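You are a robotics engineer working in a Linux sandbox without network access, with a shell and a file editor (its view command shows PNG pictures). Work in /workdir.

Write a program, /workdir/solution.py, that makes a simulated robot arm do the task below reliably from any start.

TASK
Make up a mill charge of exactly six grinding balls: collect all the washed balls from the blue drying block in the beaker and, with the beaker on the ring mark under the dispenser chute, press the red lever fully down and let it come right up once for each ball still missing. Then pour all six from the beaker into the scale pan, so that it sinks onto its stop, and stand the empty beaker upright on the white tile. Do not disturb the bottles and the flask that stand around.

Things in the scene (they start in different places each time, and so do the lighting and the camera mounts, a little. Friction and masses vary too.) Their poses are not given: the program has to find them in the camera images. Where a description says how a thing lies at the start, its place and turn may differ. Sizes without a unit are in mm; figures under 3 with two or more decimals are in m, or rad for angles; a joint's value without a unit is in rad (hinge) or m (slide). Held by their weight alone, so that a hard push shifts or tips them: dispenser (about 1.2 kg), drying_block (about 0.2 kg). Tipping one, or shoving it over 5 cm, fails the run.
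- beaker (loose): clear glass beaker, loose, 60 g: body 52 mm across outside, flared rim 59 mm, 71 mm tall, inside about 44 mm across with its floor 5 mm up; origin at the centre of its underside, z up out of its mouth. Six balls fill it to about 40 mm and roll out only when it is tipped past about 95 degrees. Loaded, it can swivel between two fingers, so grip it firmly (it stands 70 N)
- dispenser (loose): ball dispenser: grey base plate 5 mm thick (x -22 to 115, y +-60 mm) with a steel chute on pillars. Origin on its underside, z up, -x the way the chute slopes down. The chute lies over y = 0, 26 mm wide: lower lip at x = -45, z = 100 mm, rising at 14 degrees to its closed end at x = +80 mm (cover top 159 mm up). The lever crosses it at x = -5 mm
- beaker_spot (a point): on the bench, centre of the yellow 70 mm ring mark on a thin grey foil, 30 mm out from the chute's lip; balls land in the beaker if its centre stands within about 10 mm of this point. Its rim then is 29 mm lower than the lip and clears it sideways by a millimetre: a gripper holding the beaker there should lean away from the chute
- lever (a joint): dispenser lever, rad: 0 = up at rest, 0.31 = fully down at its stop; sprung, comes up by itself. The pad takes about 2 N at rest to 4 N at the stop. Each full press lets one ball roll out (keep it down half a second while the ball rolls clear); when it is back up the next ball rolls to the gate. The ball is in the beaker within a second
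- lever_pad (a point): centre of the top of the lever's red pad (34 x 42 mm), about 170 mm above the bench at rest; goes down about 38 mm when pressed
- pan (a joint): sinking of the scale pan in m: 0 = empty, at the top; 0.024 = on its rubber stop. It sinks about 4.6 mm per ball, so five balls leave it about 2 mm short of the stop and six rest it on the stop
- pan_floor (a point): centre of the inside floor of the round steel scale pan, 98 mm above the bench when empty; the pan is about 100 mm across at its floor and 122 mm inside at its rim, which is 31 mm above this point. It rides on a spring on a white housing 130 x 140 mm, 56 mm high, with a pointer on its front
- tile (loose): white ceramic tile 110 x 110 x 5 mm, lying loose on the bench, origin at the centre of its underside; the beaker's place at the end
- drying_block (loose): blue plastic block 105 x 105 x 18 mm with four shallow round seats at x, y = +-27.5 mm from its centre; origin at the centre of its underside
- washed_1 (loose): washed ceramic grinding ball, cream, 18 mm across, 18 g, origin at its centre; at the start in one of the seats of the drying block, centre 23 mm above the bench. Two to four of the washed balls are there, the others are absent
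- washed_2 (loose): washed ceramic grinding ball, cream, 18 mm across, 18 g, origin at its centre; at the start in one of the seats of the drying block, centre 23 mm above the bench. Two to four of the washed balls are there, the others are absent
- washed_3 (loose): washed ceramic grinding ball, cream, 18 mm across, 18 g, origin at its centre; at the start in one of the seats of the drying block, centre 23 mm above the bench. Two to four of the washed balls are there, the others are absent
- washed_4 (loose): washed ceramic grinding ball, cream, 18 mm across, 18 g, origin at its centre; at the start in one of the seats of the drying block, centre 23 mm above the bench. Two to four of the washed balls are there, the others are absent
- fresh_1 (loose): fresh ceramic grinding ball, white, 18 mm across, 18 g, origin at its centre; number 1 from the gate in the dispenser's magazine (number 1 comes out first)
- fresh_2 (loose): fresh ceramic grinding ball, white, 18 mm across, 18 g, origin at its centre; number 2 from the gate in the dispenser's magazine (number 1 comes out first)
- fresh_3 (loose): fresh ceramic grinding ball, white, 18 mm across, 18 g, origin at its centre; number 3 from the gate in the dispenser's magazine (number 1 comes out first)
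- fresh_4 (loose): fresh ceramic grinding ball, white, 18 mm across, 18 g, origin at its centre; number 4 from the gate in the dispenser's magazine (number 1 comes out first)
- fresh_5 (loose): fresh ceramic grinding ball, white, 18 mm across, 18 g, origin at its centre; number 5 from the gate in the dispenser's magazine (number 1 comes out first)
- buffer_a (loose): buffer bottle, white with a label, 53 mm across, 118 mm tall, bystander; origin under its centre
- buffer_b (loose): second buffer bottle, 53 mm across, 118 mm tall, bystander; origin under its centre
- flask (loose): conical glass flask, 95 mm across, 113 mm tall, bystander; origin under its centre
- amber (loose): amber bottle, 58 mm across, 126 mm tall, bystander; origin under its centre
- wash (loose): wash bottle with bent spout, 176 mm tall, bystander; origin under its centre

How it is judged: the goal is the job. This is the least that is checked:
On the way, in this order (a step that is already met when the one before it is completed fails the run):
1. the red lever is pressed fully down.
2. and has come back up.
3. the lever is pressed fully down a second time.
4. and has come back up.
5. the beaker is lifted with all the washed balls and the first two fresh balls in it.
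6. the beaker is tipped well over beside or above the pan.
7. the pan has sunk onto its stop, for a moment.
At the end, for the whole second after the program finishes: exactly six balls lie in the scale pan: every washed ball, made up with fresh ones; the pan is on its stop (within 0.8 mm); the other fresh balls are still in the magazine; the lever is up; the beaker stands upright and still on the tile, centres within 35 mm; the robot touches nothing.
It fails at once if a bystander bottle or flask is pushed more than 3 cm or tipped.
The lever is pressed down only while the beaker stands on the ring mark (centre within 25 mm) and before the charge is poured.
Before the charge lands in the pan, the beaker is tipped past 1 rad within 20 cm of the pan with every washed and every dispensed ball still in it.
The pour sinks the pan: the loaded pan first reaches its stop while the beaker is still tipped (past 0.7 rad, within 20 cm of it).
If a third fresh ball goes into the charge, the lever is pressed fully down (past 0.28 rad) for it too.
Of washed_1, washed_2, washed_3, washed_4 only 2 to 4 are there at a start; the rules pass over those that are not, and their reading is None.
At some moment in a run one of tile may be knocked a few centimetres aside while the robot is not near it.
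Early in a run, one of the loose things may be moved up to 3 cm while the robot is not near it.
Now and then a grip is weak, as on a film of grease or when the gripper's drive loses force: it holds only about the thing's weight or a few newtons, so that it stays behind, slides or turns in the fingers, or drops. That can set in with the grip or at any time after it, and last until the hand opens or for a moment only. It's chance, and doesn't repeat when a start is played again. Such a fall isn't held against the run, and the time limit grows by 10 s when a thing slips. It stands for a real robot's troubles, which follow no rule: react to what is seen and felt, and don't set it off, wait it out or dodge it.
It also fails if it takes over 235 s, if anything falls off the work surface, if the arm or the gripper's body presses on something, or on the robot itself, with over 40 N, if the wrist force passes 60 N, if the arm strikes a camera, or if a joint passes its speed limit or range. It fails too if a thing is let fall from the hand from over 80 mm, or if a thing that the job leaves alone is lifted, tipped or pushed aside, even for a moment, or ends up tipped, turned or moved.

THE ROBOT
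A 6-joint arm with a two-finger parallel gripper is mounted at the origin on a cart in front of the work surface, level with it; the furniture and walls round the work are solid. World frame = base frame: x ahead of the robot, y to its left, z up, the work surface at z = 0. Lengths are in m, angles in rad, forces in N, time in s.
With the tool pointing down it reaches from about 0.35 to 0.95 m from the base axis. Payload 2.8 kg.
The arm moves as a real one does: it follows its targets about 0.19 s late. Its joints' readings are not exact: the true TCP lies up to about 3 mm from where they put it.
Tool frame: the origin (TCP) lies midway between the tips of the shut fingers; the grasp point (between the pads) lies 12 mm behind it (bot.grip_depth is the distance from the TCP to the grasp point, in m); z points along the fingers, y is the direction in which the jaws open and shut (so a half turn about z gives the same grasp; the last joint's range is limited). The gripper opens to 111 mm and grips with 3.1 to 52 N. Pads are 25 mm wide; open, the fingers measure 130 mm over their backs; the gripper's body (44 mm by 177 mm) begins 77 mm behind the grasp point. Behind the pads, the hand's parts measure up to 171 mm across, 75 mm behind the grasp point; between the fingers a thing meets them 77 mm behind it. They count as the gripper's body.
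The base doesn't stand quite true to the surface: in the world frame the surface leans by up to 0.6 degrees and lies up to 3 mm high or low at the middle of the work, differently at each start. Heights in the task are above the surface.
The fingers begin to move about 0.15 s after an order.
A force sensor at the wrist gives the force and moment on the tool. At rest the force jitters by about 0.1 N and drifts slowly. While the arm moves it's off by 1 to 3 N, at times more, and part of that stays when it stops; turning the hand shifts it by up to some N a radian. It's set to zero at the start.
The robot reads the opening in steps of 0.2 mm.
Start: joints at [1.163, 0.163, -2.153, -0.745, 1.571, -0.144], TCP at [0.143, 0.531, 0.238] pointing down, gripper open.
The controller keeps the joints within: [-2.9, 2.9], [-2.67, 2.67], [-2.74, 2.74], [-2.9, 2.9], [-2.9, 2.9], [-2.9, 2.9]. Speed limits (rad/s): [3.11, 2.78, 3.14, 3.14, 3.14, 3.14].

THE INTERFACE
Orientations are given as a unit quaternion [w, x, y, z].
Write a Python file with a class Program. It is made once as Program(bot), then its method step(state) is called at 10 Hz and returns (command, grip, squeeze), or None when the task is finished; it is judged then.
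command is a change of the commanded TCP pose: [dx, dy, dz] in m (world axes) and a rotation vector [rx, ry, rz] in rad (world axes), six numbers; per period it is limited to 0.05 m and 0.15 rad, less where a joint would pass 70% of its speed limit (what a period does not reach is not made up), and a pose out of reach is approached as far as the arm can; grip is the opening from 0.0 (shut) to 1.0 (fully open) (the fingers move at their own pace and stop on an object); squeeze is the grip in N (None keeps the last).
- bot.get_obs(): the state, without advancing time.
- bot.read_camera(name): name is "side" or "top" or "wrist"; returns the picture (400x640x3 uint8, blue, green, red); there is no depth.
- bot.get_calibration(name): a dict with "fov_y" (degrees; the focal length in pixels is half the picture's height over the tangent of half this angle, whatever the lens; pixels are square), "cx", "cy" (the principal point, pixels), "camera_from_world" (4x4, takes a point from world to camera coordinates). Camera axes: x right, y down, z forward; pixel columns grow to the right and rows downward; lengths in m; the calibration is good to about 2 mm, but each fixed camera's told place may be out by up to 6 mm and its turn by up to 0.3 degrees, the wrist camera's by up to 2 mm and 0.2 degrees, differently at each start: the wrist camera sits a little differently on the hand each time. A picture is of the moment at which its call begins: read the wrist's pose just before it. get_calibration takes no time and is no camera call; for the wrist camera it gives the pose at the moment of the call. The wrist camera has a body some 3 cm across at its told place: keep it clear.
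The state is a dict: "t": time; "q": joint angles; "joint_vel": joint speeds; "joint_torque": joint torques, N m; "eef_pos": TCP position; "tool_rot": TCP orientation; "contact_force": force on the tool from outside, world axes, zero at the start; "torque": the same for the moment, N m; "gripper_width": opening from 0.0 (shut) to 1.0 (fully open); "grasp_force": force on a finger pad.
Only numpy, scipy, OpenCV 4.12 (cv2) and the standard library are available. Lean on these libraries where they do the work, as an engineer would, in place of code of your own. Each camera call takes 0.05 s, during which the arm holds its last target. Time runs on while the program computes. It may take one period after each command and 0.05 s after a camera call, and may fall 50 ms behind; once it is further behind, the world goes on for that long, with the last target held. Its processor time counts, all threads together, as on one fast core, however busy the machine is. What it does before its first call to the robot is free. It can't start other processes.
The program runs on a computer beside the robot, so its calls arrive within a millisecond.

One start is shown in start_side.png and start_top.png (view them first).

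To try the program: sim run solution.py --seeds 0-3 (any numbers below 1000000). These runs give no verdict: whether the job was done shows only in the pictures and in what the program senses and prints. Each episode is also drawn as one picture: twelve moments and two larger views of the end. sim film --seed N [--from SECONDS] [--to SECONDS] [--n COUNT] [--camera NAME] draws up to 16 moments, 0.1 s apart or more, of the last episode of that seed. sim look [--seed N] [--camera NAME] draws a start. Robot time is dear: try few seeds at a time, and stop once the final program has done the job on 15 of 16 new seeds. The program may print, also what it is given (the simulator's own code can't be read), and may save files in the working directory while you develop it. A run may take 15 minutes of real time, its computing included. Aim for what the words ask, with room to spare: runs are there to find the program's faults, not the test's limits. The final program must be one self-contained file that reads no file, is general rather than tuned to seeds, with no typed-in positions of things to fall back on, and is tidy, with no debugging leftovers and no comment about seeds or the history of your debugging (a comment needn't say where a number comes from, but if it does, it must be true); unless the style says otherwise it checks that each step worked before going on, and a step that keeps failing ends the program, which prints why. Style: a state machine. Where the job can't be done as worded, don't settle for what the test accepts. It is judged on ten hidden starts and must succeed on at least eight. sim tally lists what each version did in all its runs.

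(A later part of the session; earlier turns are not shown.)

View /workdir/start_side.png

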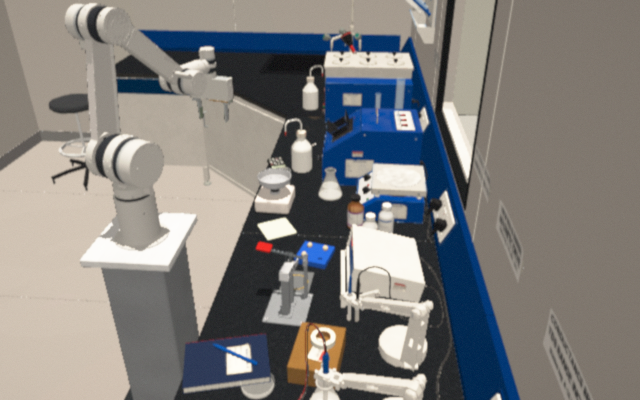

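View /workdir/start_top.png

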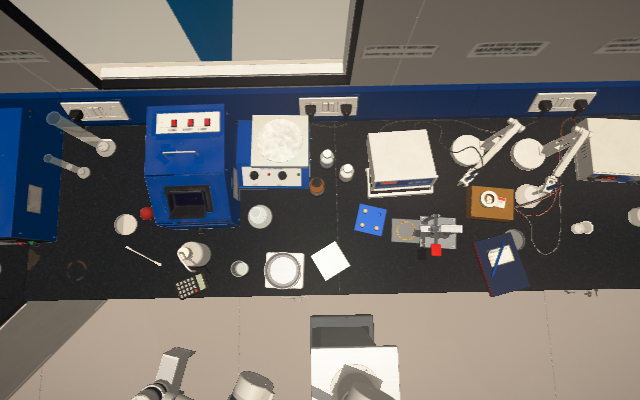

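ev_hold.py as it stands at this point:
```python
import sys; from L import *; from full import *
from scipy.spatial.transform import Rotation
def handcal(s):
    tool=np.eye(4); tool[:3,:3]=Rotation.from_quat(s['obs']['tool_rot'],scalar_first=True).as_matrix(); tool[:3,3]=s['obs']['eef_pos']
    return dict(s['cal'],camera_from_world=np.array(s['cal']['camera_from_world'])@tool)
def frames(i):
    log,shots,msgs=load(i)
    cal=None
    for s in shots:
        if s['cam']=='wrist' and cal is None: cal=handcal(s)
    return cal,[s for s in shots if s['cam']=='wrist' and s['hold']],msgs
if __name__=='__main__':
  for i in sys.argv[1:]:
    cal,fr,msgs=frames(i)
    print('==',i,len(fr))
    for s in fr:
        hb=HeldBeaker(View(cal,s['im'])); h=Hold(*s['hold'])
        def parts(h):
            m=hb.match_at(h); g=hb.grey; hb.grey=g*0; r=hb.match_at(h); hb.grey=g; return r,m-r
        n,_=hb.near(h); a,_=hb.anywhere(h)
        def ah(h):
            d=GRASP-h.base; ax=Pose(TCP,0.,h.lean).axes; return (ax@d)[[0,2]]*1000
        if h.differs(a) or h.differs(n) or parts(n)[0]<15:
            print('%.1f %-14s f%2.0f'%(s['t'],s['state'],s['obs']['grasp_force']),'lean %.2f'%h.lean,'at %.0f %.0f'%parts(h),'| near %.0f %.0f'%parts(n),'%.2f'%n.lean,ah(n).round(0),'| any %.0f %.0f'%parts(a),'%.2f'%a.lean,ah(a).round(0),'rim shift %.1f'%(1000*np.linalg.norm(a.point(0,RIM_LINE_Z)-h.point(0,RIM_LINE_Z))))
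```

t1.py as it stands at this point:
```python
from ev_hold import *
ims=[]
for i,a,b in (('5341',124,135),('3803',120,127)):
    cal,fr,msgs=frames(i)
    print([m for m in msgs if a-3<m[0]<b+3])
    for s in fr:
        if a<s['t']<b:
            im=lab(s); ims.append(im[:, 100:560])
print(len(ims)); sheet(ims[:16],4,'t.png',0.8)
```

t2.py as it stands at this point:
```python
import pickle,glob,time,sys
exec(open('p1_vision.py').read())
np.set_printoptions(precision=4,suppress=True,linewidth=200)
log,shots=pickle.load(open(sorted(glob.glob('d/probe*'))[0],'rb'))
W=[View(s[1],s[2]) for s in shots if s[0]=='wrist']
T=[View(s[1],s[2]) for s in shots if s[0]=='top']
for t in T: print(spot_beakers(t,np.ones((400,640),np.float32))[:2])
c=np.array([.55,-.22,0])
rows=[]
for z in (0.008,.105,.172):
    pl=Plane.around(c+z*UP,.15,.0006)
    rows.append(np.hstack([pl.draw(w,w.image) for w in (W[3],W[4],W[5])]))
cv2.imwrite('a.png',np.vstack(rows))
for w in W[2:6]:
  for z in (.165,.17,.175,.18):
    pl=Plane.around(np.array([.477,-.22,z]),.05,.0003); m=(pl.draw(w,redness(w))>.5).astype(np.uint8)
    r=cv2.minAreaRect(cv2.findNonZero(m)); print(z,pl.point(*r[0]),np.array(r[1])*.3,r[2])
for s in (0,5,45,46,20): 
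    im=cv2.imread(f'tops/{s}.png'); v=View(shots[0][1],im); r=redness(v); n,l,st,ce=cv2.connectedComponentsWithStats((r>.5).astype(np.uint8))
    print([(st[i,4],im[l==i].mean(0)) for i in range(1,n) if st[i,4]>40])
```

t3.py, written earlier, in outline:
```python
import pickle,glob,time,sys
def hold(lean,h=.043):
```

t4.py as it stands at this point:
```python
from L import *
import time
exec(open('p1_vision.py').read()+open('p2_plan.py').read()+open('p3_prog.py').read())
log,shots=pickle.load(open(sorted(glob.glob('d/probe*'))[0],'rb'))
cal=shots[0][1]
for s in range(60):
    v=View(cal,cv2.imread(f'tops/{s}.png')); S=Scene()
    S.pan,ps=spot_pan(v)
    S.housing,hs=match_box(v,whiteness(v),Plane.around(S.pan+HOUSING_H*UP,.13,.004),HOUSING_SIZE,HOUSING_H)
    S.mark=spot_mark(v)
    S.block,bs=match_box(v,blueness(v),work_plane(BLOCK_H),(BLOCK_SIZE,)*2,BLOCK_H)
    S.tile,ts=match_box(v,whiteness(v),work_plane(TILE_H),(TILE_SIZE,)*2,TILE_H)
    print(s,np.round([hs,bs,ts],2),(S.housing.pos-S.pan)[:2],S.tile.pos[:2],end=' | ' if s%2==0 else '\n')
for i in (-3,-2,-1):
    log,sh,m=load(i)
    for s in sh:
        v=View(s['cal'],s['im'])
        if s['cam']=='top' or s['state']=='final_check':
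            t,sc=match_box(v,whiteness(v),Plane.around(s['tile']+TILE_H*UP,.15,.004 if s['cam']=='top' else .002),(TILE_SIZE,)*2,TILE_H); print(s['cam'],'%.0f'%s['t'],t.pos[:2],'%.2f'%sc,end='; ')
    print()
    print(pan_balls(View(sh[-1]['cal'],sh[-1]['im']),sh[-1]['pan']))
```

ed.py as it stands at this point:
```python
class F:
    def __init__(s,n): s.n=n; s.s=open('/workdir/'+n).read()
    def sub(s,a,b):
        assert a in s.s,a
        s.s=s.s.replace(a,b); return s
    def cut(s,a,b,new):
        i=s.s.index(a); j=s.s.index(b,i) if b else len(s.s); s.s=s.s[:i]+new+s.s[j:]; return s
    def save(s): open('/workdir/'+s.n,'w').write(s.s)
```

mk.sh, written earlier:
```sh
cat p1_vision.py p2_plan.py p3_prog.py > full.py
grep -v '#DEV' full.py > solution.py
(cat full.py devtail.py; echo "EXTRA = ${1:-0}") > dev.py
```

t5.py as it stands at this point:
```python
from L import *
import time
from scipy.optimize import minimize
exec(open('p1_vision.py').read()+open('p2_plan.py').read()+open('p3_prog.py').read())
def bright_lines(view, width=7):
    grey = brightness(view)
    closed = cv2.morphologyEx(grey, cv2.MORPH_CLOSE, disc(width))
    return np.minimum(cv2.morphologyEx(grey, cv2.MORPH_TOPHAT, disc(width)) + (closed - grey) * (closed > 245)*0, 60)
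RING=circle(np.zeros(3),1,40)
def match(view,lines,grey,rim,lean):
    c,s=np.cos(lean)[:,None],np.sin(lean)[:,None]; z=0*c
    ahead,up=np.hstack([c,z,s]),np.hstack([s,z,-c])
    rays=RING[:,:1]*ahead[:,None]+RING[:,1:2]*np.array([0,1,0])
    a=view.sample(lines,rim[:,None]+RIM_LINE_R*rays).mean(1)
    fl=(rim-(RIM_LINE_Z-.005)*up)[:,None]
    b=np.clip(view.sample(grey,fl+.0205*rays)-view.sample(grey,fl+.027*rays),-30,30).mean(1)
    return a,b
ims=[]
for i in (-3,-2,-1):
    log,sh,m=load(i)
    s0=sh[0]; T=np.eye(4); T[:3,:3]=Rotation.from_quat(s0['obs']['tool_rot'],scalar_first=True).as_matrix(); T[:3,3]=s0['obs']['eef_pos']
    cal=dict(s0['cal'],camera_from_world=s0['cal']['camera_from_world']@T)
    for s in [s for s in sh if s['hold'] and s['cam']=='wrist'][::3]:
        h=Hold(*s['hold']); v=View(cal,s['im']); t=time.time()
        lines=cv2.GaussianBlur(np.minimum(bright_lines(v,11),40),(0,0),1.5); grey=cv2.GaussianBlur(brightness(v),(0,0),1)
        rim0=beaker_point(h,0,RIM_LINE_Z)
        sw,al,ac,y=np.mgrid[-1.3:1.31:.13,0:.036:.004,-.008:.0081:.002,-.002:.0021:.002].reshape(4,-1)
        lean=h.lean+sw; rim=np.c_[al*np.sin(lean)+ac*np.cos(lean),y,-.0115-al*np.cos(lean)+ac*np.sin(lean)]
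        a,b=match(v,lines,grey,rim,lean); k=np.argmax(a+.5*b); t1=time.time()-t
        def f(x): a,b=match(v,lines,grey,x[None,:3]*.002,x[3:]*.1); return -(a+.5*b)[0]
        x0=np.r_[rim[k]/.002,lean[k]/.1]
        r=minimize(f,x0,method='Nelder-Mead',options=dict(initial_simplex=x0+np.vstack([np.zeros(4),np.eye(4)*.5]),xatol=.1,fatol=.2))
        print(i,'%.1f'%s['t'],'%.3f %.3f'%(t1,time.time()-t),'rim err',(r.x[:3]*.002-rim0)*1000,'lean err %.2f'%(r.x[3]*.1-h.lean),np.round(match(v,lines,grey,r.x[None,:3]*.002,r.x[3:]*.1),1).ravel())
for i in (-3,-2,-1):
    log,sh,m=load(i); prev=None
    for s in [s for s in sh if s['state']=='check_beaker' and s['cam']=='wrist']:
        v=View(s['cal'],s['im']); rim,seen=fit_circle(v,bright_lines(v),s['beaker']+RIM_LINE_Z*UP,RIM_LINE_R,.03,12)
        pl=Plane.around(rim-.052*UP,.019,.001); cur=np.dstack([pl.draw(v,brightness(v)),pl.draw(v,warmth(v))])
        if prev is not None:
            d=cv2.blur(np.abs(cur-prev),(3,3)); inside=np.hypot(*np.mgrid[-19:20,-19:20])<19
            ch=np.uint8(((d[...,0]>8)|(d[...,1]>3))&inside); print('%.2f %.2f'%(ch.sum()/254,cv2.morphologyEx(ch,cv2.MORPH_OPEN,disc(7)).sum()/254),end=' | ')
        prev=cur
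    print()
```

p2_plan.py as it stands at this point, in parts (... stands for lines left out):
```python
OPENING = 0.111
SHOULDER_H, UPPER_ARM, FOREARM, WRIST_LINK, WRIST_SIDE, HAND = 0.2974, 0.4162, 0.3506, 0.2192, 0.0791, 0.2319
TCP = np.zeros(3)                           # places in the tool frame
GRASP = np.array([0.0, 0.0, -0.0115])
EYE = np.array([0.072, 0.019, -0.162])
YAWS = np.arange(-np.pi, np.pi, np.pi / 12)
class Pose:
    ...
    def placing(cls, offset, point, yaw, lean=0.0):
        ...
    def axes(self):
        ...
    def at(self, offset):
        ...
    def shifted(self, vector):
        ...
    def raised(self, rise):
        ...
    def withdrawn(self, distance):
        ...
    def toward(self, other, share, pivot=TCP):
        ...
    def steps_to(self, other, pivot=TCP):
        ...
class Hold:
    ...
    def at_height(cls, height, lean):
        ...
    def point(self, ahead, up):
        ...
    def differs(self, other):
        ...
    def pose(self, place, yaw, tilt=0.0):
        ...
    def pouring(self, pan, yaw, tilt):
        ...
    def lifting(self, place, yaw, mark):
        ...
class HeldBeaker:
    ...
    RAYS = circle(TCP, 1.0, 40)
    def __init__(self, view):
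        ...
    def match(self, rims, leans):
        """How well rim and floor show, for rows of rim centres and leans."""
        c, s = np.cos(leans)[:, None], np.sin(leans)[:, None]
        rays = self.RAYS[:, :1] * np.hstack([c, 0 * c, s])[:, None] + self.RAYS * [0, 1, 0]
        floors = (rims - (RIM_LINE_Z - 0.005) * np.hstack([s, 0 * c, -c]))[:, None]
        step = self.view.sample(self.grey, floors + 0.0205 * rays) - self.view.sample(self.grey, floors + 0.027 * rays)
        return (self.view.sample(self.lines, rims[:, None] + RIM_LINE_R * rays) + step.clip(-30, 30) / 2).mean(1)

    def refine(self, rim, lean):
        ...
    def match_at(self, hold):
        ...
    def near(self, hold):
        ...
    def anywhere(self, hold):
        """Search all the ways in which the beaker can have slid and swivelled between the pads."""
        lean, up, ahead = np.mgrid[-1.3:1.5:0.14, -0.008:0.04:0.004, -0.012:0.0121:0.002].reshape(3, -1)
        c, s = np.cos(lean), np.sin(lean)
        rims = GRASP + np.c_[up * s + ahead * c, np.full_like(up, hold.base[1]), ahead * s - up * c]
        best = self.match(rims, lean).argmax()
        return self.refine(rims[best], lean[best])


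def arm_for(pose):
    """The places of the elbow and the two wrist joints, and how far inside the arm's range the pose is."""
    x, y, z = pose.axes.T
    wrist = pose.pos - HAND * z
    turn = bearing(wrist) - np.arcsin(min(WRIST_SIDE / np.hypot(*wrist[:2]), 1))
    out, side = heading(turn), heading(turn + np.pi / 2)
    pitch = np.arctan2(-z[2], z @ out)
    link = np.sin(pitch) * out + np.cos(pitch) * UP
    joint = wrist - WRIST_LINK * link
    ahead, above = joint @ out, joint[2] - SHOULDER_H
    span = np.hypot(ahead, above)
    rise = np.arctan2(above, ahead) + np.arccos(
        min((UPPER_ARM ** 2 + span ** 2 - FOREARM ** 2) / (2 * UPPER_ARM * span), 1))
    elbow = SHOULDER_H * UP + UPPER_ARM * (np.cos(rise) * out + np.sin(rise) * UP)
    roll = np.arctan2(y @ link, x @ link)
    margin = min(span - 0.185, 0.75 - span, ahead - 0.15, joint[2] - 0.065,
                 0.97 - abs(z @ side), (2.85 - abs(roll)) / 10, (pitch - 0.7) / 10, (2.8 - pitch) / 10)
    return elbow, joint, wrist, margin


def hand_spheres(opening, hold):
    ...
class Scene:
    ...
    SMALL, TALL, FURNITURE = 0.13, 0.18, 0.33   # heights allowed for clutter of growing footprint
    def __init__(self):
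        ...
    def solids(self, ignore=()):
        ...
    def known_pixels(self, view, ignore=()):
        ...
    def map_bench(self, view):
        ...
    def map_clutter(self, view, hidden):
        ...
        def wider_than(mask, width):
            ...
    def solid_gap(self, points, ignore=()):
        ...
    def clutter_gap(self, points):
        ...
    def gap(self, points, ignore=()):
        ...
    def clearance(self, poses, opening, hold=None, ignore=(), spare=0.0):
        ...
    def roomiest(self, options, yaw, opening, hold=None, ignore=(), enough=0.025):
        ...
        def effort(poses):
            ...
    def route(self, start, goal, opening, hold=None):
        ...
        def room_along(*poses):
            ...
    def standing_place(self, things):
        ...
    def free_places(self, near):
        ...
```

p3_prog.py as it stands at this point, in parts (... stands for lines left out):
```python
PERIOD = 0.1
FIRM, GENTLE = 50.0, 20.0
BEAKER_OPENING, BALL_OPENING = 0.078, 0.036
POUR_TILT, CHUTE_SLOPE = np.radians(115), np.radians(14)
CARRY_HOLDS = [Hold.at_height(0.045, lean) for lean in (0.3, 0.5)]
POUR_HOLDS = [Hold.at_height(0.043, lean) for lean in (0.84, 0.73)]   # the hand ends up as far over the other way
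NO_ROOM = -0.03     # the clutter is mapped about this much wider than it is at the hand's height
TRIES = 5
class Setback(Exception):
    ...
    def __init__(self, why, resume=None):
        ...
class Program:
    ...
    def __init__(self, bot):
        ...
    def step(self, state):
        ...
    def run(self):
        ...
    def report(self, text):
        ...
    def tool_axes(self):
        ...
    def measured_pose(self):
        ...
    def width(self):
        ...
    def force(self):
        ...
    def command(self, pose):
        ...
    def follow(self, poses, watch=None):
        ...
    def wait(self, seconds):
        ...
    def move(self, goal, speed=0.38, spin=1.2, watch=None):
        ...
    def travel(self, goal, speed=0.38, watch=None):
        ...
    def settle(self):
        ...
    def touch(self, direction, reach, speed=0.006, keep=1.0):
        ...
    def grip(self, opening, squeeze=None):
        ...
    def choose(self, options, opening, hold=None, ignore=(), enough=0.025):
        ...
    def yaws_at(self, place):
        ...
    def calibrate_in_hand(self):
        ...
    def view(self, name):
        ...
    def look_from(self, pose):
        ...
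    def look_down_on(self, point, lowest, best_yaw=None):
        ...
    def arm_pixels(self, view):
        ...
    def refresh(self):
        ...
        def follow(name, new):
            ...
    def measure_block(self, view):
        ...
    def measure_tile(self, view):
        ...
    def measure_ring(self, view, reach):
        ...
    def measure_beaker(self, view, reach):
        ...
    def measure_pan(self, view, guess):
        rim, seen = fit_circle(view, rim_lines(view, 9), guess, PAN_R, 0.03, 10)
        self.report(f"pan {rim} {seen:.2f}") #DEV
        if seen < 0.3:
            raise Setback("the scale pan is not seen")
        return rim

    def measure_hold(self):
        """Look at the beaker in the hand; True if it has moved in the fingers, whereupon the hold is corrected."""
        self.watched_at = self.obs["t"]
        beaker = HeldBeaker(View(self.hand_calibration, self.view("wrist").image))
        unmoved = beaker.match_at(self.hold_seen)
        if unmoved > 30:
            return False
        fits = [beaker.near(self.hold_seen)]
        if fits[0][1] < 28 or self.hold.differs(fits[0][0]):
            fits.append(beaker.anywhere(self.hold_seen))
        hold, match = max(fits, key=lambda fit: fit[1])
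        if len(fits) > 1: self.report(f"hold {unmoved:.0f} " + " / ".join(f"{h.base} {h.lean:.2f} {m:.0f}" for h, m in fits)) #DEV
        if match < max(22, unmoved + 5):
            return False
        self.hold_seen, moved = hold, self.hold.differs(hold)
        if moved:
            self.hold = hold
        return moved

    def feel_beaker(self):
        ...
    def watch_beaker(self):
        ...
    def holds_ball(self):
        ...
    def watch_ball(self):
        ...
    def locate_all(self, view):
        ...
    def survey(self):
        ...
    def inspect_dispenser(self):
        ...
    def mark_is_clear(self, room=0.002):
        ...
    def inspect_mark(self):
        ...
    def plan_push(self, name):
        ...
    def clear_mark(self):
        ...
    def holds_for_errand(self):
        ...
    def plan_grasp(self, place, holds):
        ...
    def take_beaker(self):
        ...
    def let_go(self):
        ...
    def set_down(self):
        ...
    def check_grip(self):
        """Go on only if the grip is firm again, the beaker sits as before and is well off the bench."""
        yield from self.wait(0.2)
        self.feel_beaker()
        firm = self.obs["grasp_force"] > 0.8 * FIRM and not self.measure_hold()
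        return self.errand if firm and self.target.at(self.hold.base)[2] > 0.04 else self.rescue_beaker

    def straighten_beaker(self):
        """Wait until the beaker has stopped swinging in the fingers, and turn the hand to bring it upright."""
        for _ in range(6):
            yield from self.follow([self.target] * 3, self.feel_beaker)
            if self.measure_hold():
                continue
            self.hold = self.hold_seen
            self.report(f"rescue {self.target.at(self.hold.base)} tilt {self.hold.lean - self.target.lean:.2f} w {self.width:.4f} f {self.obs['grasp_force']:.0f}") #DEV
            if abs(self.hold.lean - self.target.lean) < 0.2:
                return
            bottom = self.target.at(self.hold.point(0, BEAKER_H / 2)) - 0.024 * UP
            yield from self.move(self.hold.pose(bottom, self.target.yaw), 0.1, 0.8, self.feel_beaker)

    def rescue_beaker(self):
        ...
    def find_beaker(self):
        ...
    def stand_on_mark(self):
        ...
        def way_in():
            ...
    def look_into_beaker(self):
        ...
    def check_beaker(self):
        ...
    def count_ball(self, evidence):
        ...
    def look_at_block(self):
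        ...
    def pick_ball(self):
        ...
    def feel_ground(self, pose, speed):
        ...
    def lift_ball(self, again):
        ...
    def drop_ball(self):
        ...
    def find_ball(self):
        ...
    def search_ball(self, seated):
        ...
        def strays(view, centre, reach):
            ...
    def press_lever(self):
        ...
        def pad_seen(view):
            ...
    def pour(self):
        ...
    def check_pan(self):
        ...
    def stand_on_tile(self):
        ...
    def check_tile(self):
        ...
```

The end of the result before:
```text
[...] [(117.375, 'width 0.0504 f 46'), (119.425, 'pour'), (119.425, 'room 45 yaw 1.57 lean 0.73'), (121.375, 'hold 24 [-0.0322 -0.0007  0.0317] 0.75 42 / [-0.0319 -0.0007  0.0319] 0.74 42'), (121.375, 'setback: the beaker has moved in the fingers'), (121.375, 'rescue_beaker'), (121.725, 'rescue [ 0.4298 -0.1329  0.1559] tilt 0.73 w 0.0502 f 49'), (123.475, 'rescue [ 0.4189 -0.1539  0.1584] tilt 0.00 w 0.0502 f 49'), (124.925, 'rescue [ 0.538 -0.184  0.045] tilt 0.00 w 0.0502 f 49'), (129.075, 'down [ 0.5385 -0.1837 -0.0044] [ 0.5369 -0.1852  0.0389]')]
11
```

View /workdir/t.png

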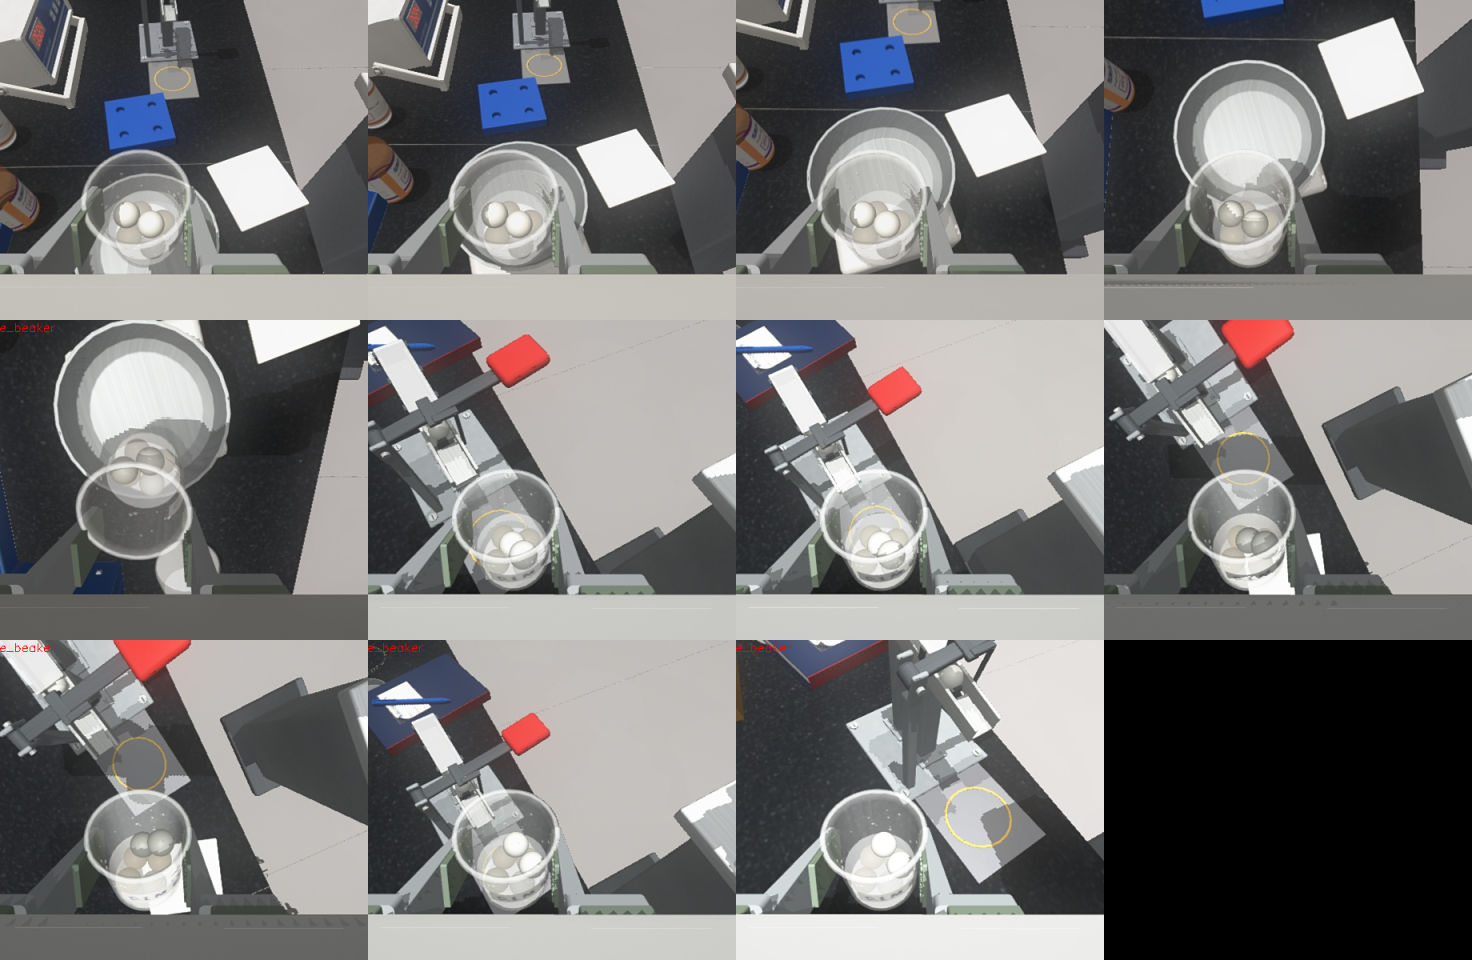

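```bash
cd /workdir && cat > t1.py <<'E'
from ev_hold import *
ims=[]
for i,ts in (('3977',(110.9,112.2,137.4,159.8)),('3846',(113.5,138.8,166.3)),('1256',(111.7,135.3)),('8827',(140.5,144.4)),('5341',(127.2,))):
    cal,fr,msgs=frames(i)
    for t in ts:
        s=min(fr,key=lambda s:abs(s['t']-t)); ims.append(s['im'][130:360,170:400])
sheet(ims,4,'t.png',1.7)
E
python t1.py
```

View /workdir/t.png

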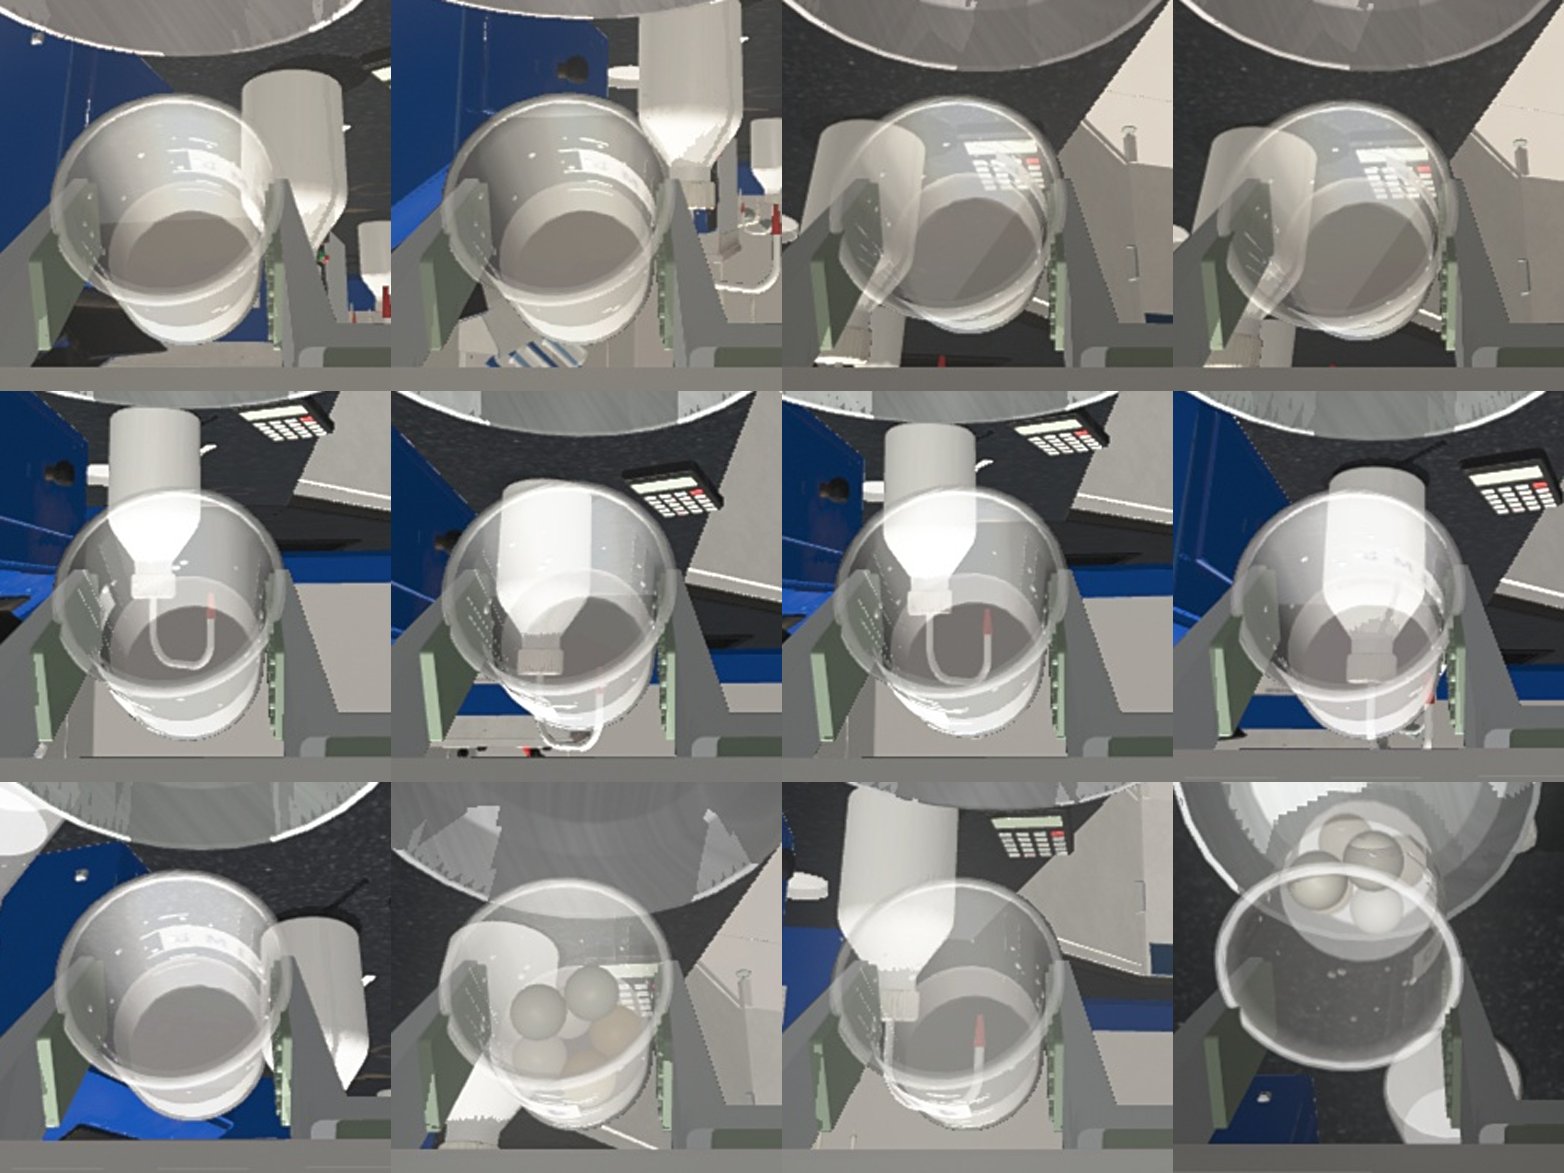

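```bash
cd /workdir && cat > t2.py <<'E'
from ev_hold import *
import collections
acc=collections.defaultdict(list)
rs=np.arange(0.016,0.030,0.0005)
for i in ('3977','3846','8827','4086','0376','3803'):
    cal,fr,msgs=frames(i)
    for s in fr[::2]:
        if s['state'] not in('pour','stand_on_mark','stand_on_tile','take_beaker'): continue
        hb=HeldBeaker(View(cal,s['im'])); h=Hold(*s['hold']); g=hb.grey; hb.grey=g*0; n,m=hb.near(h); hb.grey=g
        if h.differs(n): continue
        ax=Pose(TCP,0.,n.lean).axes
        tilt=h.lean-np.arctan2(*(lambda a:(a[2,0],-a[2,2]))(Rotation.from_quat(s['obs']['tool_rot'],scalar_first=True).as_matrix()))
        for z in (0.0,0.002,0.005,0.008):
            rays=circle(TCP,1,40)*[1,-1,1]@ax
            p=hb.view.sample(g,n.point(0,z)+rays[:,None]*rs[:,None])
            d=(p[:,:-4]-p[:,4:]).clip(-12,12)
            acc[z,tilt>1.5].append(d.mean(0))
np.set_printoptions(precision=0)
print(' '*12,rs[2:-2]*1e4)
for k in sorted(acc): print(k,len(acc[k]),np.mean(acc[k],0),'\n   p10',np.percentile(acc[k],10,axis=0))
E
python t2.py
```

```text
             [170. 175. 180. 185. 190. 195. 200. 205. 210. 215. 220. 225. 230. 235. 240. 245. 250. 255. 260. 265. 270. 275. 280. 285.]
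(0.0, np.False_) 146 [1. 1. 1. 1. 2. 2. 3. 3. 4. 5. 6. 6. 7. 7. 7. 6. 6. 4. 3. 3. 2. 1. 1. 1.] 
   p10 [-1. -1. -1. -2. -1. -1. -1. -0.  1.  2.  2.  2.  2.  2.  2.  2.  2.  1.  1. -0. -0. -1. -1. -2.]
(0.0, np.True_) 31 [-3. -3. -3. -3. -2. -2. -1. -0.  0.  1.  1.  1.  1.  1.  1.  0. -0.  0.  0.  1.  1.  1.  1.  1.] 
   p10 [-4. -4. -5. -4. -4. -4. -3. -3. -2. -2. -2. -1. -1. -0. -1. -3. -5. -4. -3. -1. -2. -1. -1. -1.]
(0.002, np.False_) 146 [1. 1. 1. 1. 1. 2. 2. 3. 4. 5. 6. 7. 7. 7. 7. 7. 6. 4. 3. 2. 2. 1. 1. 1.] 
   p10 [-1. -1. -1. -2. -2. -2. -1. -0.  1.  2.  3.  3.  2.  3.  3.  3.  2.  1.  0. -0. -1. -1. -1. -2.]
(0.002, np.True_) 31 [-2. -3. -3. -3. -3. -2. -2. -1. -1. -0. -0.  0.  1.  1.  1.  1.  1.  1.  1.  1.  2.  2.  2.  2.] 
   p10 [-4. -5. -5. -4. -4. -5. -4. -4. -4. -3. -2. -2. -1.  0. -1. -1. -2. -3. -2. -1. -1. -1. -1. -0.]
(0.005, np.False_) 146 [1. 1. 1. 1. 1. 1. 2. 3. 4. 6. 7. 8. 8. 8. 7. 6. 5. 4. 3. 2. 2. 2. 1. 1.] 
   p10 [-1. -1. -1. -2. -2. -2. -2. -1.  1.  3.  3.  4.  4.  3.  3.  3.  2.  1.  0. -0. -0. -1. -1. -1.]
(0.005, np.True_) 31 [-2. -2. -3. -3. -4. -4. -4. -4. -3. -2. -1.  0.  1.  2.  3.  3.  3.  2.  2.  2.  2.  2.  2.  2.] 
   p10 [-4. -4. -5. -5. -6. -7. -7. -7. -6. -5. -3. -2. -1. -0. -2. -2. -1. -1. -2. -2.  0.  1.  1.  0.]
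(0.008, np.False_) 146 [1. 1. 1. 1. 2. 2. 3. 4. 5. 7. 8. 8. 8. 7. 6. 5. 5. 4. 4. 3. 2. 2. 2. 2.] 
   p10 [-2. -1. -1. -1. -1. -2. -2. -1.  1.  2.  3.  4.  5.  4.  3.  2.  1.  1.  1.  0. -0. -1. -1. -1.]
(0.008, np.True_) 31 [-2. -2. -3. -4. -5. -5. -6. -5. -4. -2. -1.  1.  2.  3.  4.  4.  4.  4.  3.  2.  2.  2.  2.  2.] 
   p10 [-4. -5. -5. -6. -7. -8. -8. -8. -8. -6. -3. -1. -0. -1.  0.  1.  1. -0.  0. -0. -0.  0.  1.  0.]
```

```bash
cd /workdir && cat > t3.py <<'E'
from ev_hold import *
from multiprocessing import Pool
class HB(HeldBeaker):
    def match(self, rims, leans):
        z,ri,ro,cl,w=self.P
        c, s = np.cos(leans)[:, None], np.sin(leans)[:, None]
        rays = self.RAYS[:, :1] * np.hstack([c, 0 * c, s])[:, None] + self.RAYS * [0, 1, 0]
        floors = (rims - (RIM_LINE_Z - z) * np.hstack([s, 0 * c, -c]))[:, None]
        step = self.view.sample(self.grey, floors + ri * rays) - self.view.sample(self.grey, floors + ro * rays)
        return (self.view.sample(self.lines, rims[:, None] + RIM_LINE_R * rays) + step.clip(-cl, cl) *w).mean(1)
PS=[(0.005,0.0205,0.027,30,.5),(0.005,0.0205,0.027,30,0),(0.007,0.0222,0.0255,15,.6),(0.008,0.0222,0.0255,8,1),(0.008,0.022,0.0245,8,1),(0.006,0.0225,0.026,10,.8),(0.008,0.0225,0.027,10,.8)]
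def job(i):
    cal,fr,msgs=frames(i); out=[]
    true=None
    for s in fr:
        h=Hold(*s['hold'])
        if s['state']=='take_beaker': true=h
        if true is None: continue
        if i=='3803' and 121<s['t']<130 or i=='1256' and s['t']>139: continue
        hb=HB(View(cal,s['im'])); row=[]
        for P in PS:
            hb.P=P
            n,mn=hb.near(true)
            mir=[hb.refine(n.point(0,RIM_LINE_Z),l) for l in (0.95-n.lean,)]+[hb.anywhere(true)]
            same=[m for a,m in mir+[(n,mn)] if abs(a.lean-true.lean)<0.3]; oth=[m for a,m in mir if abs(a.lean-true.lean)>=0.3]
            row.append((max(same+[0]),max(oth+[0]),true.differs(n)))
        out.append((i,s['t'],true.lean,row))
    return out
if __name__=='__main__':
    R=sum(Pool(4).map(job,'3977 3846 1256 3803 8827 4086 0376 5341'.split()),[])
    pickle.dump(R,open('t3.pk','wb'))
    for k,P in enumerate(PS):
        for nm,sel in (('pour',lambda r:r[2]>0.6),('carry',lambda r:r[2]<0.6)):
            a=np.array([r[3][k] for r in R if sel(r) and not(r[0]=='5341' and r[1]>127)],float); d=a[:,0]-a[:,1]
            print(P,nm,len(a),'margin pct',np.percentile(d,[0,1,5,25,50]).round(1),'true',np.percentile(a[:,0],[0,5,50]).round(1),'neardiff',a[:,2].sum())
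        print('    swivel',[r[3][k] for r in R if r[0]=='5341' and r[1]>127])
E
time python t3.py
```

```text
(0.005, 0.0205, 0.027, 30, 0.5) pour 371 margin pct [-9.9 -7.3 -4.4  8.3 14.2] true [21.1 26.  42.6] neardiff 0.0
(0.005, 0.0205, 0.027, 30, 0.5) carry 97 margin pct [-21.1   8.6  12.   15.7  46.4] true [12.1 40.5 48.1] neardiff 1.0
    swivel [(np.float64(21.155841827392578), np.float64(46.47078323364258), np.False_)]
(0.005, 0.0205, 0.027, 30, 0) pour 371 margin pct [-0.3  1.3  3.3  5.5  7.8] true [21.8 23.6 32. ] neardiff 0.0
(0.005, 0.0205, 0.027, 30, 0) carry 97 margin pct [-17.3   0.3  26.2  31.9  34.2] true [ 7.  27.3 34.2] neardiff 1.0
    swivel [(np.float64(24.11333656311035), np.float64(35.930580139160156), np.True_)]
(0.007, 0.0222, 0.0255, 15, 0.6) pour 371 margin pct [-5.1 -0.4  2.6  8.4 11.9] true [18.7 27.3 38.1] neardiff 0.0
(0.007, 0.0222, 0.0255, 15, 0.6) carry 97 margin pct [-20.7   8.   11.9  39.1  41.8] true [ 9.2 35.  41.8] neardiff 0.0
    swivel [(np.float64(24.207115173339844), np.float64(32.435516357421875), np.True_)]
(0.008, 0.0222, 0.0255, 8, 1) pour 371 margin pct [-6.7  0.9  2.9  7.9 11.2] true [17.8 27.7 37.5] neardiff 0.0
(0.008, 0.0222, 0.0255, 8, 1) carry 97 margin pct [-19.8   6.5  32.5  38.3  41.4] true [ 9.8 34.2 41.4] neardiff 0.0
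    swivel [(np.float64(22.590219497680664), np.float64(34.82841110229492), np.False_)]
(0.008, 0.022, 0.0245, 8, 1) pour 371 margin pct [-4.2 -0.7  2.5  8.1 11.4] true [19.6 26.5 37.8] neardiff 0.0
(0.008, 0.022, 0.0245, 8, 1) carry 97 margin pct [-20.1   7.2  10.2  38.3  41.8] true [ 9.4 34.1 41.9] neardiff 0.0
    swivel [(np.float64(22.817646026611328), np.float64(32.98243713378906), np.False_)]
(0.006, 0.0225, 0.026, 10, 0.8) pour 371 margin pct [-1.2  0.1  2.9  8.4 11.4] true [23.2 27.5 37.5] neardiff 0.0
(0.006, 0.0225, 0.026, 10, 0.8) carry 97 margin pct [-21.7   6.    9.3  37.6  40.9] true [ 7.9 34.  41.3] neardiff 0.0
    swivel [(np.float64(24.217559814453125), np.float64(28.853368759155273), np.True_)]
(0.008, 0.0225, 0.027, 10, 0.8) pour 371 margin pct [-2.8  0.5  2.9  7.8 10.9] true [22.  28.1 37.5] neardiff 0.0
(0.008, 0.0225, 0.027, 10, 0.8) carry 97 margin pct [-20.8   5.2   9.7  38.6  41.8] true [ 9.  34.5 42. ] neardiff 1.0
    swivel [(np.float64(23.434932708740234), np.float64(37.8520622253418), np.False_)]

real	0m35.291s
user	1m58.923s
sys	0m0.534s
```

```bash
cd /workdir && cat > t4.py <<'E'
from t3 import *
R=pickle.load(open('t3.pk','rb'))
for r in R:
    if r[3][1][0]-r[3][1][1]<2.5: print(r[:3],np.array(r[3],float)[[0,1,6]].round(0).ravel())
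cal,fr,msgs=frames('5341'); s=fr[-1]; hb=HB(View(cal,s['im'])); h=Hold(*s['hold'])
def ah(h):
    d=GRASP-h.base; ax=Pose(TCP,0.,h.lean).axes; return (ax@d)[[0,2]]*1000
for P in PS[:2]+PS[-1:]:
    hb.P=P; n,_=hb.near(h)
    for l in (0.1,-0.2,-0.5):
        a,m=hb.refine(n.point(0,RIM_LINE_Z),l); print(P,a.lean,ah(a),m)
E
python t4.py
```

```text
('3977', 112.2417, 0.84) [25. 23.  0. 23. 21.  0. 28. 27.  0.]
('3977', 132.85, 0.73) [43. 27.  0. 28. 26.  0. 36. 27.  0.]
('3977', 137.4, 0.73) [22. 29.  0. 23. 22.  0. 22. 25.  0.]
('3977', 137.75, 0.73) [22. 30.  0. 23. 21.  0. 26. 25.  0.]
('3977', 157.1583, 0.73) [39.  0.  0. 26. 24.  0. 33. 24.  0.]
('3977', 159.7583, 0.73) [23. 30.  0. 23. 22.  0. 24. 24.  0.]
('3977', 160.1083, 0.73) [21. 30.  0. 23. 21.  0. 25. 25.  0.]
('3977', 181.4167, 0.73) [23. 29.  0. 24. 24.  0. 26. 25.  0.]
('3977', 201.375, 0.73) [23. 29.  0. 24. 24.  0. 26. 25.  0.]
('3803', 20.625, 0.3) [40. 28.  0. 27. 26.  0. 35.  0.  0.]
('3803', 144.575, 0.84) [37. 30.  0. 28. 27.  0. 33. 26.  0.]
('4086', 114.1667, 0.3) [12. 33.  1.  7. 24.  0.  9. 30.  1.]
('5341', 127.225, 0.84) [21. 46.  0. 24. 36.  1. 23. 38.  0.]
(0.005, 0.0205, 0.027, 30, 0.5) -0.19288468159756617 [-23.1569  50.077 ] 46.469451904296875
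(0.005, 0.0205, 0.027, 30, 0.5) -0.08057501883718271 [-19.4263  51.5693] 37.281158447265625
(0.005, 0.0205, 0.027, 30, 0.5) -0.5478057399571696 [-29.0712  65.0075] 20.436817169189453
(0.005, 0.0205, 0.027, 30, 0) 0.14711933999867552 [-15.9335  53.5725] 20.212007522583008
(0.005, 0.0205, 0.027, 30, 0) -0.6420736073172678 [-19.3779  79.2801] 20.961986541748047
(0.005, 0.0205, 0.027, 30, 0) -0.5105762457009133 [-26.9369  65.4178] 20.200061798095703
(0.008, 0.0225, 0.027, 10, 0.8) 0.17730902902668114 [-18.4717  46.9802] 25.532947540283203
(0.008, 0.0225, 0.027, 10, 0.8) -0.09406276530345821 [-25.1005  54.2288] 16.62643814086914
(0.008, 0.0225, 0.027, 10, 0.8) -0.4573324685034152 [-28.4108  60.3931] 20.795940399169922
```

```bash
cd /workdir && cat mock.py; ls tops | wc -l; sim look --help 2>&1 | head -20; cat > t1.py <<'E'
from ev_hold import *
cal,fr,msgs=frames('4086'); print([m for m in msgs if 108<m[0]<122])
a=[lab(s) for s in fr if 113<s['t']<116][:2]
log,shots,msgs=load('3963')
sheet(a+[shots[0]['im'],[s for s in shots if s['state']=='inspect_dispenser'][0]['im']],2,'t.png',1.2)
E
python t1.py
```

View /workdir/t.png

```text
from L import *
import io,contextlib,time,traceback
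src=open('full.py').read(); exec(src)
log,shots=pickle.load(open(sorted(glob.glob('d/probe*'))[0],'rb'))
cal=shots[0][1]; wc=[s for s in shots if s[0]=='wrist'][0]
class Bot:
    def __init__(b,s): b.im=cv2.imread(f'tops/{s}.png')
    def get_obs(b): return dict(log[0])
    def get_calibration(b,n): return cal if n=='top' else wc[1]
    def read_camera(b,n): return b.im
class M(Program):
    worst=0; t=0; minroom=1
    def view(s,n): return None
    def refresh(s): pass
    def measure_pan(s,v,g): return g
    def measure_block(s,v): pass
    def measure_tile(s,v): pass
    def measure_ring(s,v,r): return True
    def measure_beaker(s,v,r): return True
    def watch_beaker(s): pass
    def feel_beaker(s): pass
    def measure_hold(s): return False
    def holds_ball(s): return True
    def touch(s,d,reach,speed=0,keep=1):
        yield from s.wait(1.5); k=.011 if keep>1 else .006
        yield from s.command(s.target.shifted(d*k)); return s.target.pos
    def step2(s):
        o=dict(s.obs); o['t']+=.1; o['eef_pos']=s.target.pos; o['tool_rot']=Rotation.from_matrix(s.target.axes).as_quat(scalar_first=True); o['grasp_force']=50; o['gripper_width']=(s.opening or .052*(s.squeeze>30))/OPENING
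        t=time.time(); r=s.step(o); s.worst=max(s.worst,time.time()-t); return r
    def move(s,goal,*a,**k):
        if s.target.pos[0]>.3:
            r=s.scene.clearance(s.target.steps_to(goal,s.hold.base if s.hold else TCP),s.opening,s.hold,ignore=('beaker','block','tile')+(('dispenser',) if s.name=='press_lever' else ()))
            if r<.004: s.low[s.name]=min(s.low.get(s.name,99),round(r*1000))
        yield from super().move(goal,*a,**k)
    def report(s,t):
        super().report(t)
        if ' ' not in t: s.name=t
for seed in ([int(a) for a in sys.argv[1:]] or range(60)):
    m=M(Bot(seed)); m.low={}
    measure_patch=lambda v,f,g,r:(g,0,0); redness_=redness
    _red=redness
    redness=lambda v,_r=_red:None if v is None else _r(v)
    seated_balls=lambda v,b:[b.at(i*.0275,j*.0275,BALL_Z) for i in(-1,1) for j in (-1,1)][m.balls_in:]
    beaker_contents=lambda *a:1; contents_change=lambda *a:1; count_in_pan=lambda *a:6
    buf=io.StringIO()
    with contextlib.redirect_stdout(buf):
        try:
            while m.step2() is not None: pass
        except Exception: traceback.print_exc(file=buf)
    L=buf.getvalue().splitlines()
    if len(sys.argv)>1: print(buf.getvalue())
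    print(seed,L[-1][:60],'cpu %.2f'%m.worst,m.low,[l[10:] for l in L if 'setback' in l][:2],'shove %.3f'%m.shoved if m.shoved else '',flush=True)
60
usage: sim look [-h] [--seed SEED] [--camera CAMERA]

options:
  -h, --help       show this help message and exit
  --seed SEED
  --camera CAMERA
[(109.6667, 'beaker [ 0.5399 -0.1768  0.0696] 1.00'), (109.6667, 'ring [ 0.535  -0.1761 -0.0001] 0.86'), (109.6667, 'off [ 0.0049 -0.0007  0.0012] change 1.992384102409653'), (109.6667, 'ball 6 is in the beaker (seen)'), (109.6667, 'take_beaker'), (110.2667, 'beaker [ 0.5399 -0.1769  0.0692] 1.00'), (110.2667, 'grasp room 23 yaw -1.75 lean 0.84'), (113.5667, 'width 0.0506 f 37'), (113.6667, 'setback: the grip on the beaker is weak'), (113.6667, 'check_grip'), (113.8667, 'rescue_beaker'), (114.1667, 'rescue [ 0.5394 -0.1807  0.0009] tilt 0.00 w 0.0502 f 50'), (115.8167, 'down [ 0.5397 -0.1807  0.0019] [ 0.5379 -0.1852  0.0384]'), (117.1167, 'take_beaker'), (118.7667, 'beaker [ 0.5396 -0.1809  0.0692] 1.00'), (118.7667, 'grasp room 22 yaw -1.60 lean 0.84')]
```

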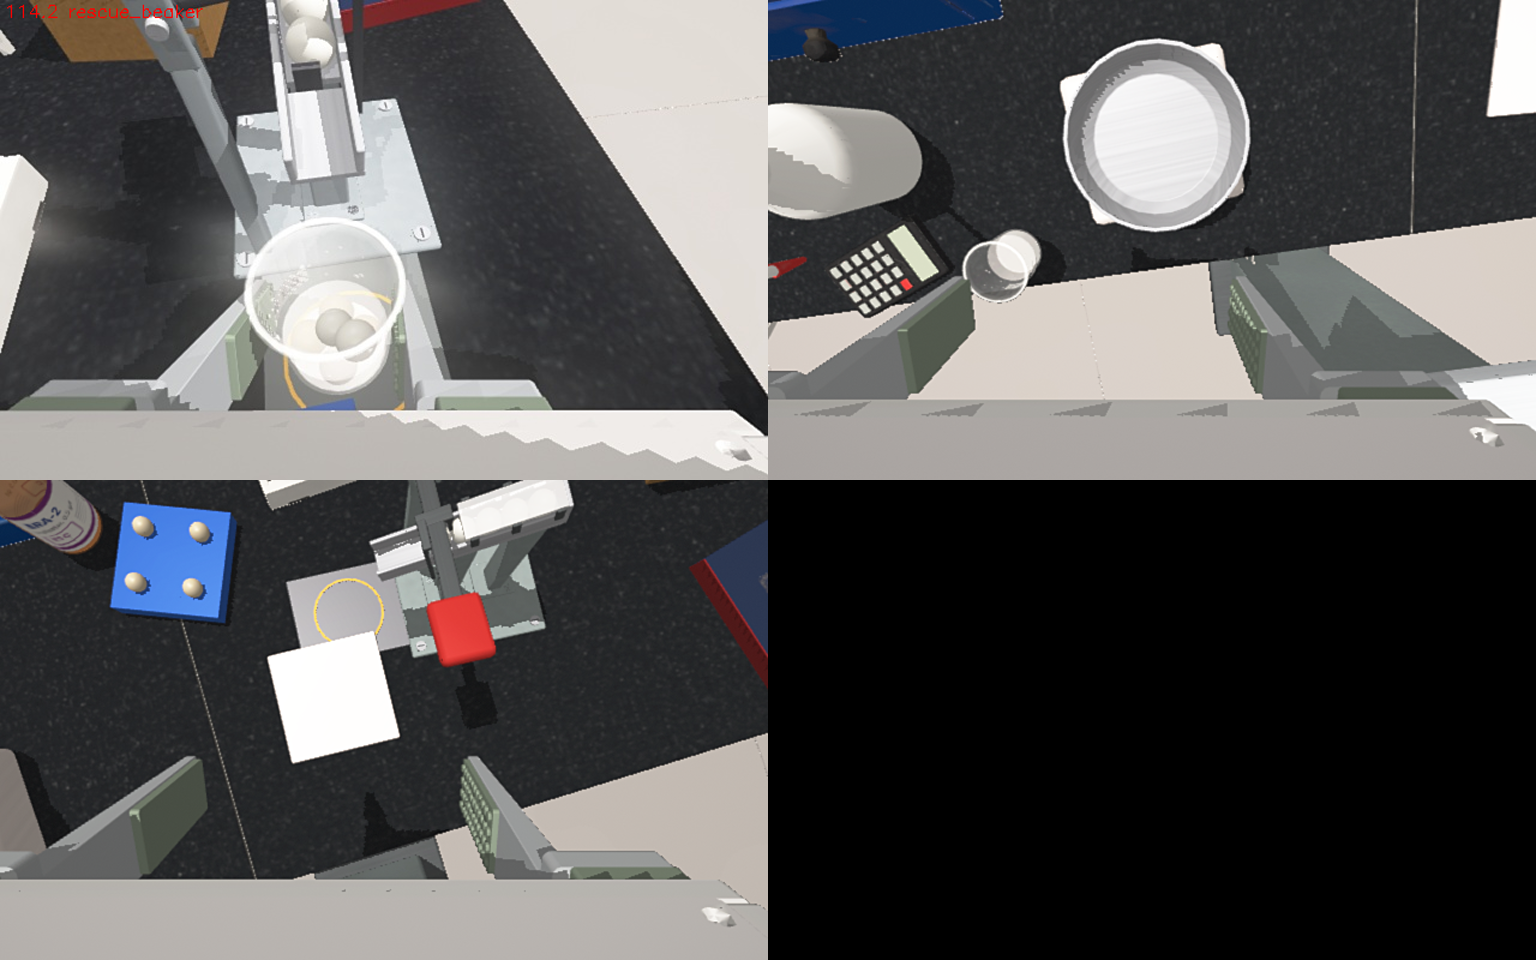

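```bash
cd /workdir && python - <<'E'
from ed import F
F('p2_plan.py').sub('''        floors = (rims - (RIM_LINE_Z - 0.005) * np.hstack([s, 0 * c, -c]))[:, None]
        step = self.view.sample(self.grey, floors + 0.0205 * rays) - self.view.sample(self.grey, floors + 0.027 * rays)
        return (self.view.sample(self.lines, rims[:, None] + RIM_LINE_R * rays) + step.clip(-30, 30) / 2).mean(1)
''','''        floors = (rims - (RIM_LINE_Z - 0.008) * np.hstack([s, 0 * c, -c]))[:, None]
        step = self.view.sample(self.grey, floors + 0.0225 * rays) - self.view.sample(self.grey, floors + 0.027 * rays)
        return (self.view.sample(self.lines, rims[:, None] + RIM_LINE_R * rays) + 0.8 * step.clip(-10, 10)).mean(1)
''').cut('        lean, up, ahead = np.mgrid','\n\ndef arm_for','''        lean, up, ahead = np.mgrid[-1.3:1.5:0.14, -0.008:0.04:0.004, -0.024:0.0241:0.002].reshape(3, 20, -1)
        c, s = np.cos(lean), np.sin(lean)
        rims = GRASP + np.dstack([up * s + ahead * c, np.full_like(up, hold.base[1]), ahead * s - up * c])
        matches = self.match(rims.reshape(-1, 3), lean.ravel()).reshape(lean.shape)
        fits = [self.refine(rims[i, matches[i].argmax()], lean[i, 0]) for i in np.argsort(matches.max(1))[-3:]]
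        return max(fits, key=lambda fit: fit[1])
''').save()
F('p3_prog.py').cut('    def measure_hold(self)','    def feel_beaker','''    def measure_hold(self, suspect=False):
        """Look at the beaker in the hand; True if it has moved in the fingers, whereupon the hold is corrected.
        A swivelled beaker can show much the same rim, so a quite different hold has to fit clearly better."""
        self.watched_at = self.obs["t"]
        beaker = HeldBeaker(View(self.hand_calibration, self.view("wrist").image))
        unmoved = beaker.match_at(self.hold_seen)
        if unmoved > 28 and not suspect:
            return False
        hold, match = beaker.near(self.hold_seen)
        if suspect or match < 27 or self.hold.differs(hold):
            other, other_match = beaker.anywhere(self.hold_seen)
            self.report(f"hold {unmoved:.0f} near {hold.base} {hold.lean:.2f} {match:.0f} any {other.base} {other.lean:.2f} {other_match:.0f}") #DEV
            if other_match > match + 6:
                hold, match = other, other_match
        if match < max(22, unmoved + 4):
            return False
        self.hold_seen, moved = hold, self.hold.differs(hold)
        if moved:
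            self.hold = hold
        return moved

''').sub('not self.measure_hold()\n','not self.measure_hold(suspect=True)\n').sub('            if self.measure_hold():\n','            if self.measure_hold(suspect=True):\n').save()
E
sed -i 's/def measure_hold(s): return False/def measure_hold(s,suspect=0): return False/' mock.py
sh mk.sh; cat > t5.py <<'E'
from ev_hold import *
import time
from multiprocessing import Pool
def job(i):
    cal,fr,msgs=frames(i); p=Program.__new__(Program); p.hand_calibration=cal; p.report=lambda t:None
    out=[]; last=None; worst=0
    for s in fr:
        if last is None or s['state']=='take_beaker' or s['t']-last>4: p.hold=p.hold_seen=Hold(*s['hold'])
        last=s['t']; p.obs=s['obs']; p.view=lambda n:View(cal,s['im']); t=time.time()
        if p.measure_hold(s['state'] in('rescue_beaker','check_grip')): out.append((round(s['t'],1),s['state'],round(p.hold.lean,2),p.hold.base.round(3)))
        worst=max(worst,time.time()-t)
    return i,len(fr),round(worst,2),out
if __name__=='__main__':
    for r in Pool(4).map(job,'3977 3846 1256 3803 8827 4086 0376 5341 5338 5566 1589 1559 1911 2329 6391'.split()): print(r)
E
python t5.py; sim look --seed 102 --camera top
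```

```text
('3977', 94, 0.07, [])
('3846', 108, 0.08, [])
('1256', 50, 0.07, [])
('3803', 55, 0.08, [(120.7, 'pour', np.float64(0.93), array([-0.038,  0.   ,  0.018]))])
('8827', 52, 0.01, [])
('4086', 46, 0.07, [])
('0376', 46, 0.01, [])
('5341', 24, 0.08, [(127.2, 'rescue_beaker', np.float64(-0.18), array([ 0.032, -0.   ,  0.034]))])
('5338', 60, 0.07, [])
('5566', 69, 0.07, [(152.8, 'rescue_beaker', np.float64(0.31), array([-0.002, -0.001,  0.038]))])
('1589', 54, 0.07, [])
('1559', 46, 0.01, [])
('1911', 44, 0.07, [])
('2329', 47, 0.01, [])
('6391', 52, 0.01, [])
picture: /workdir/pics/look_80.png
```

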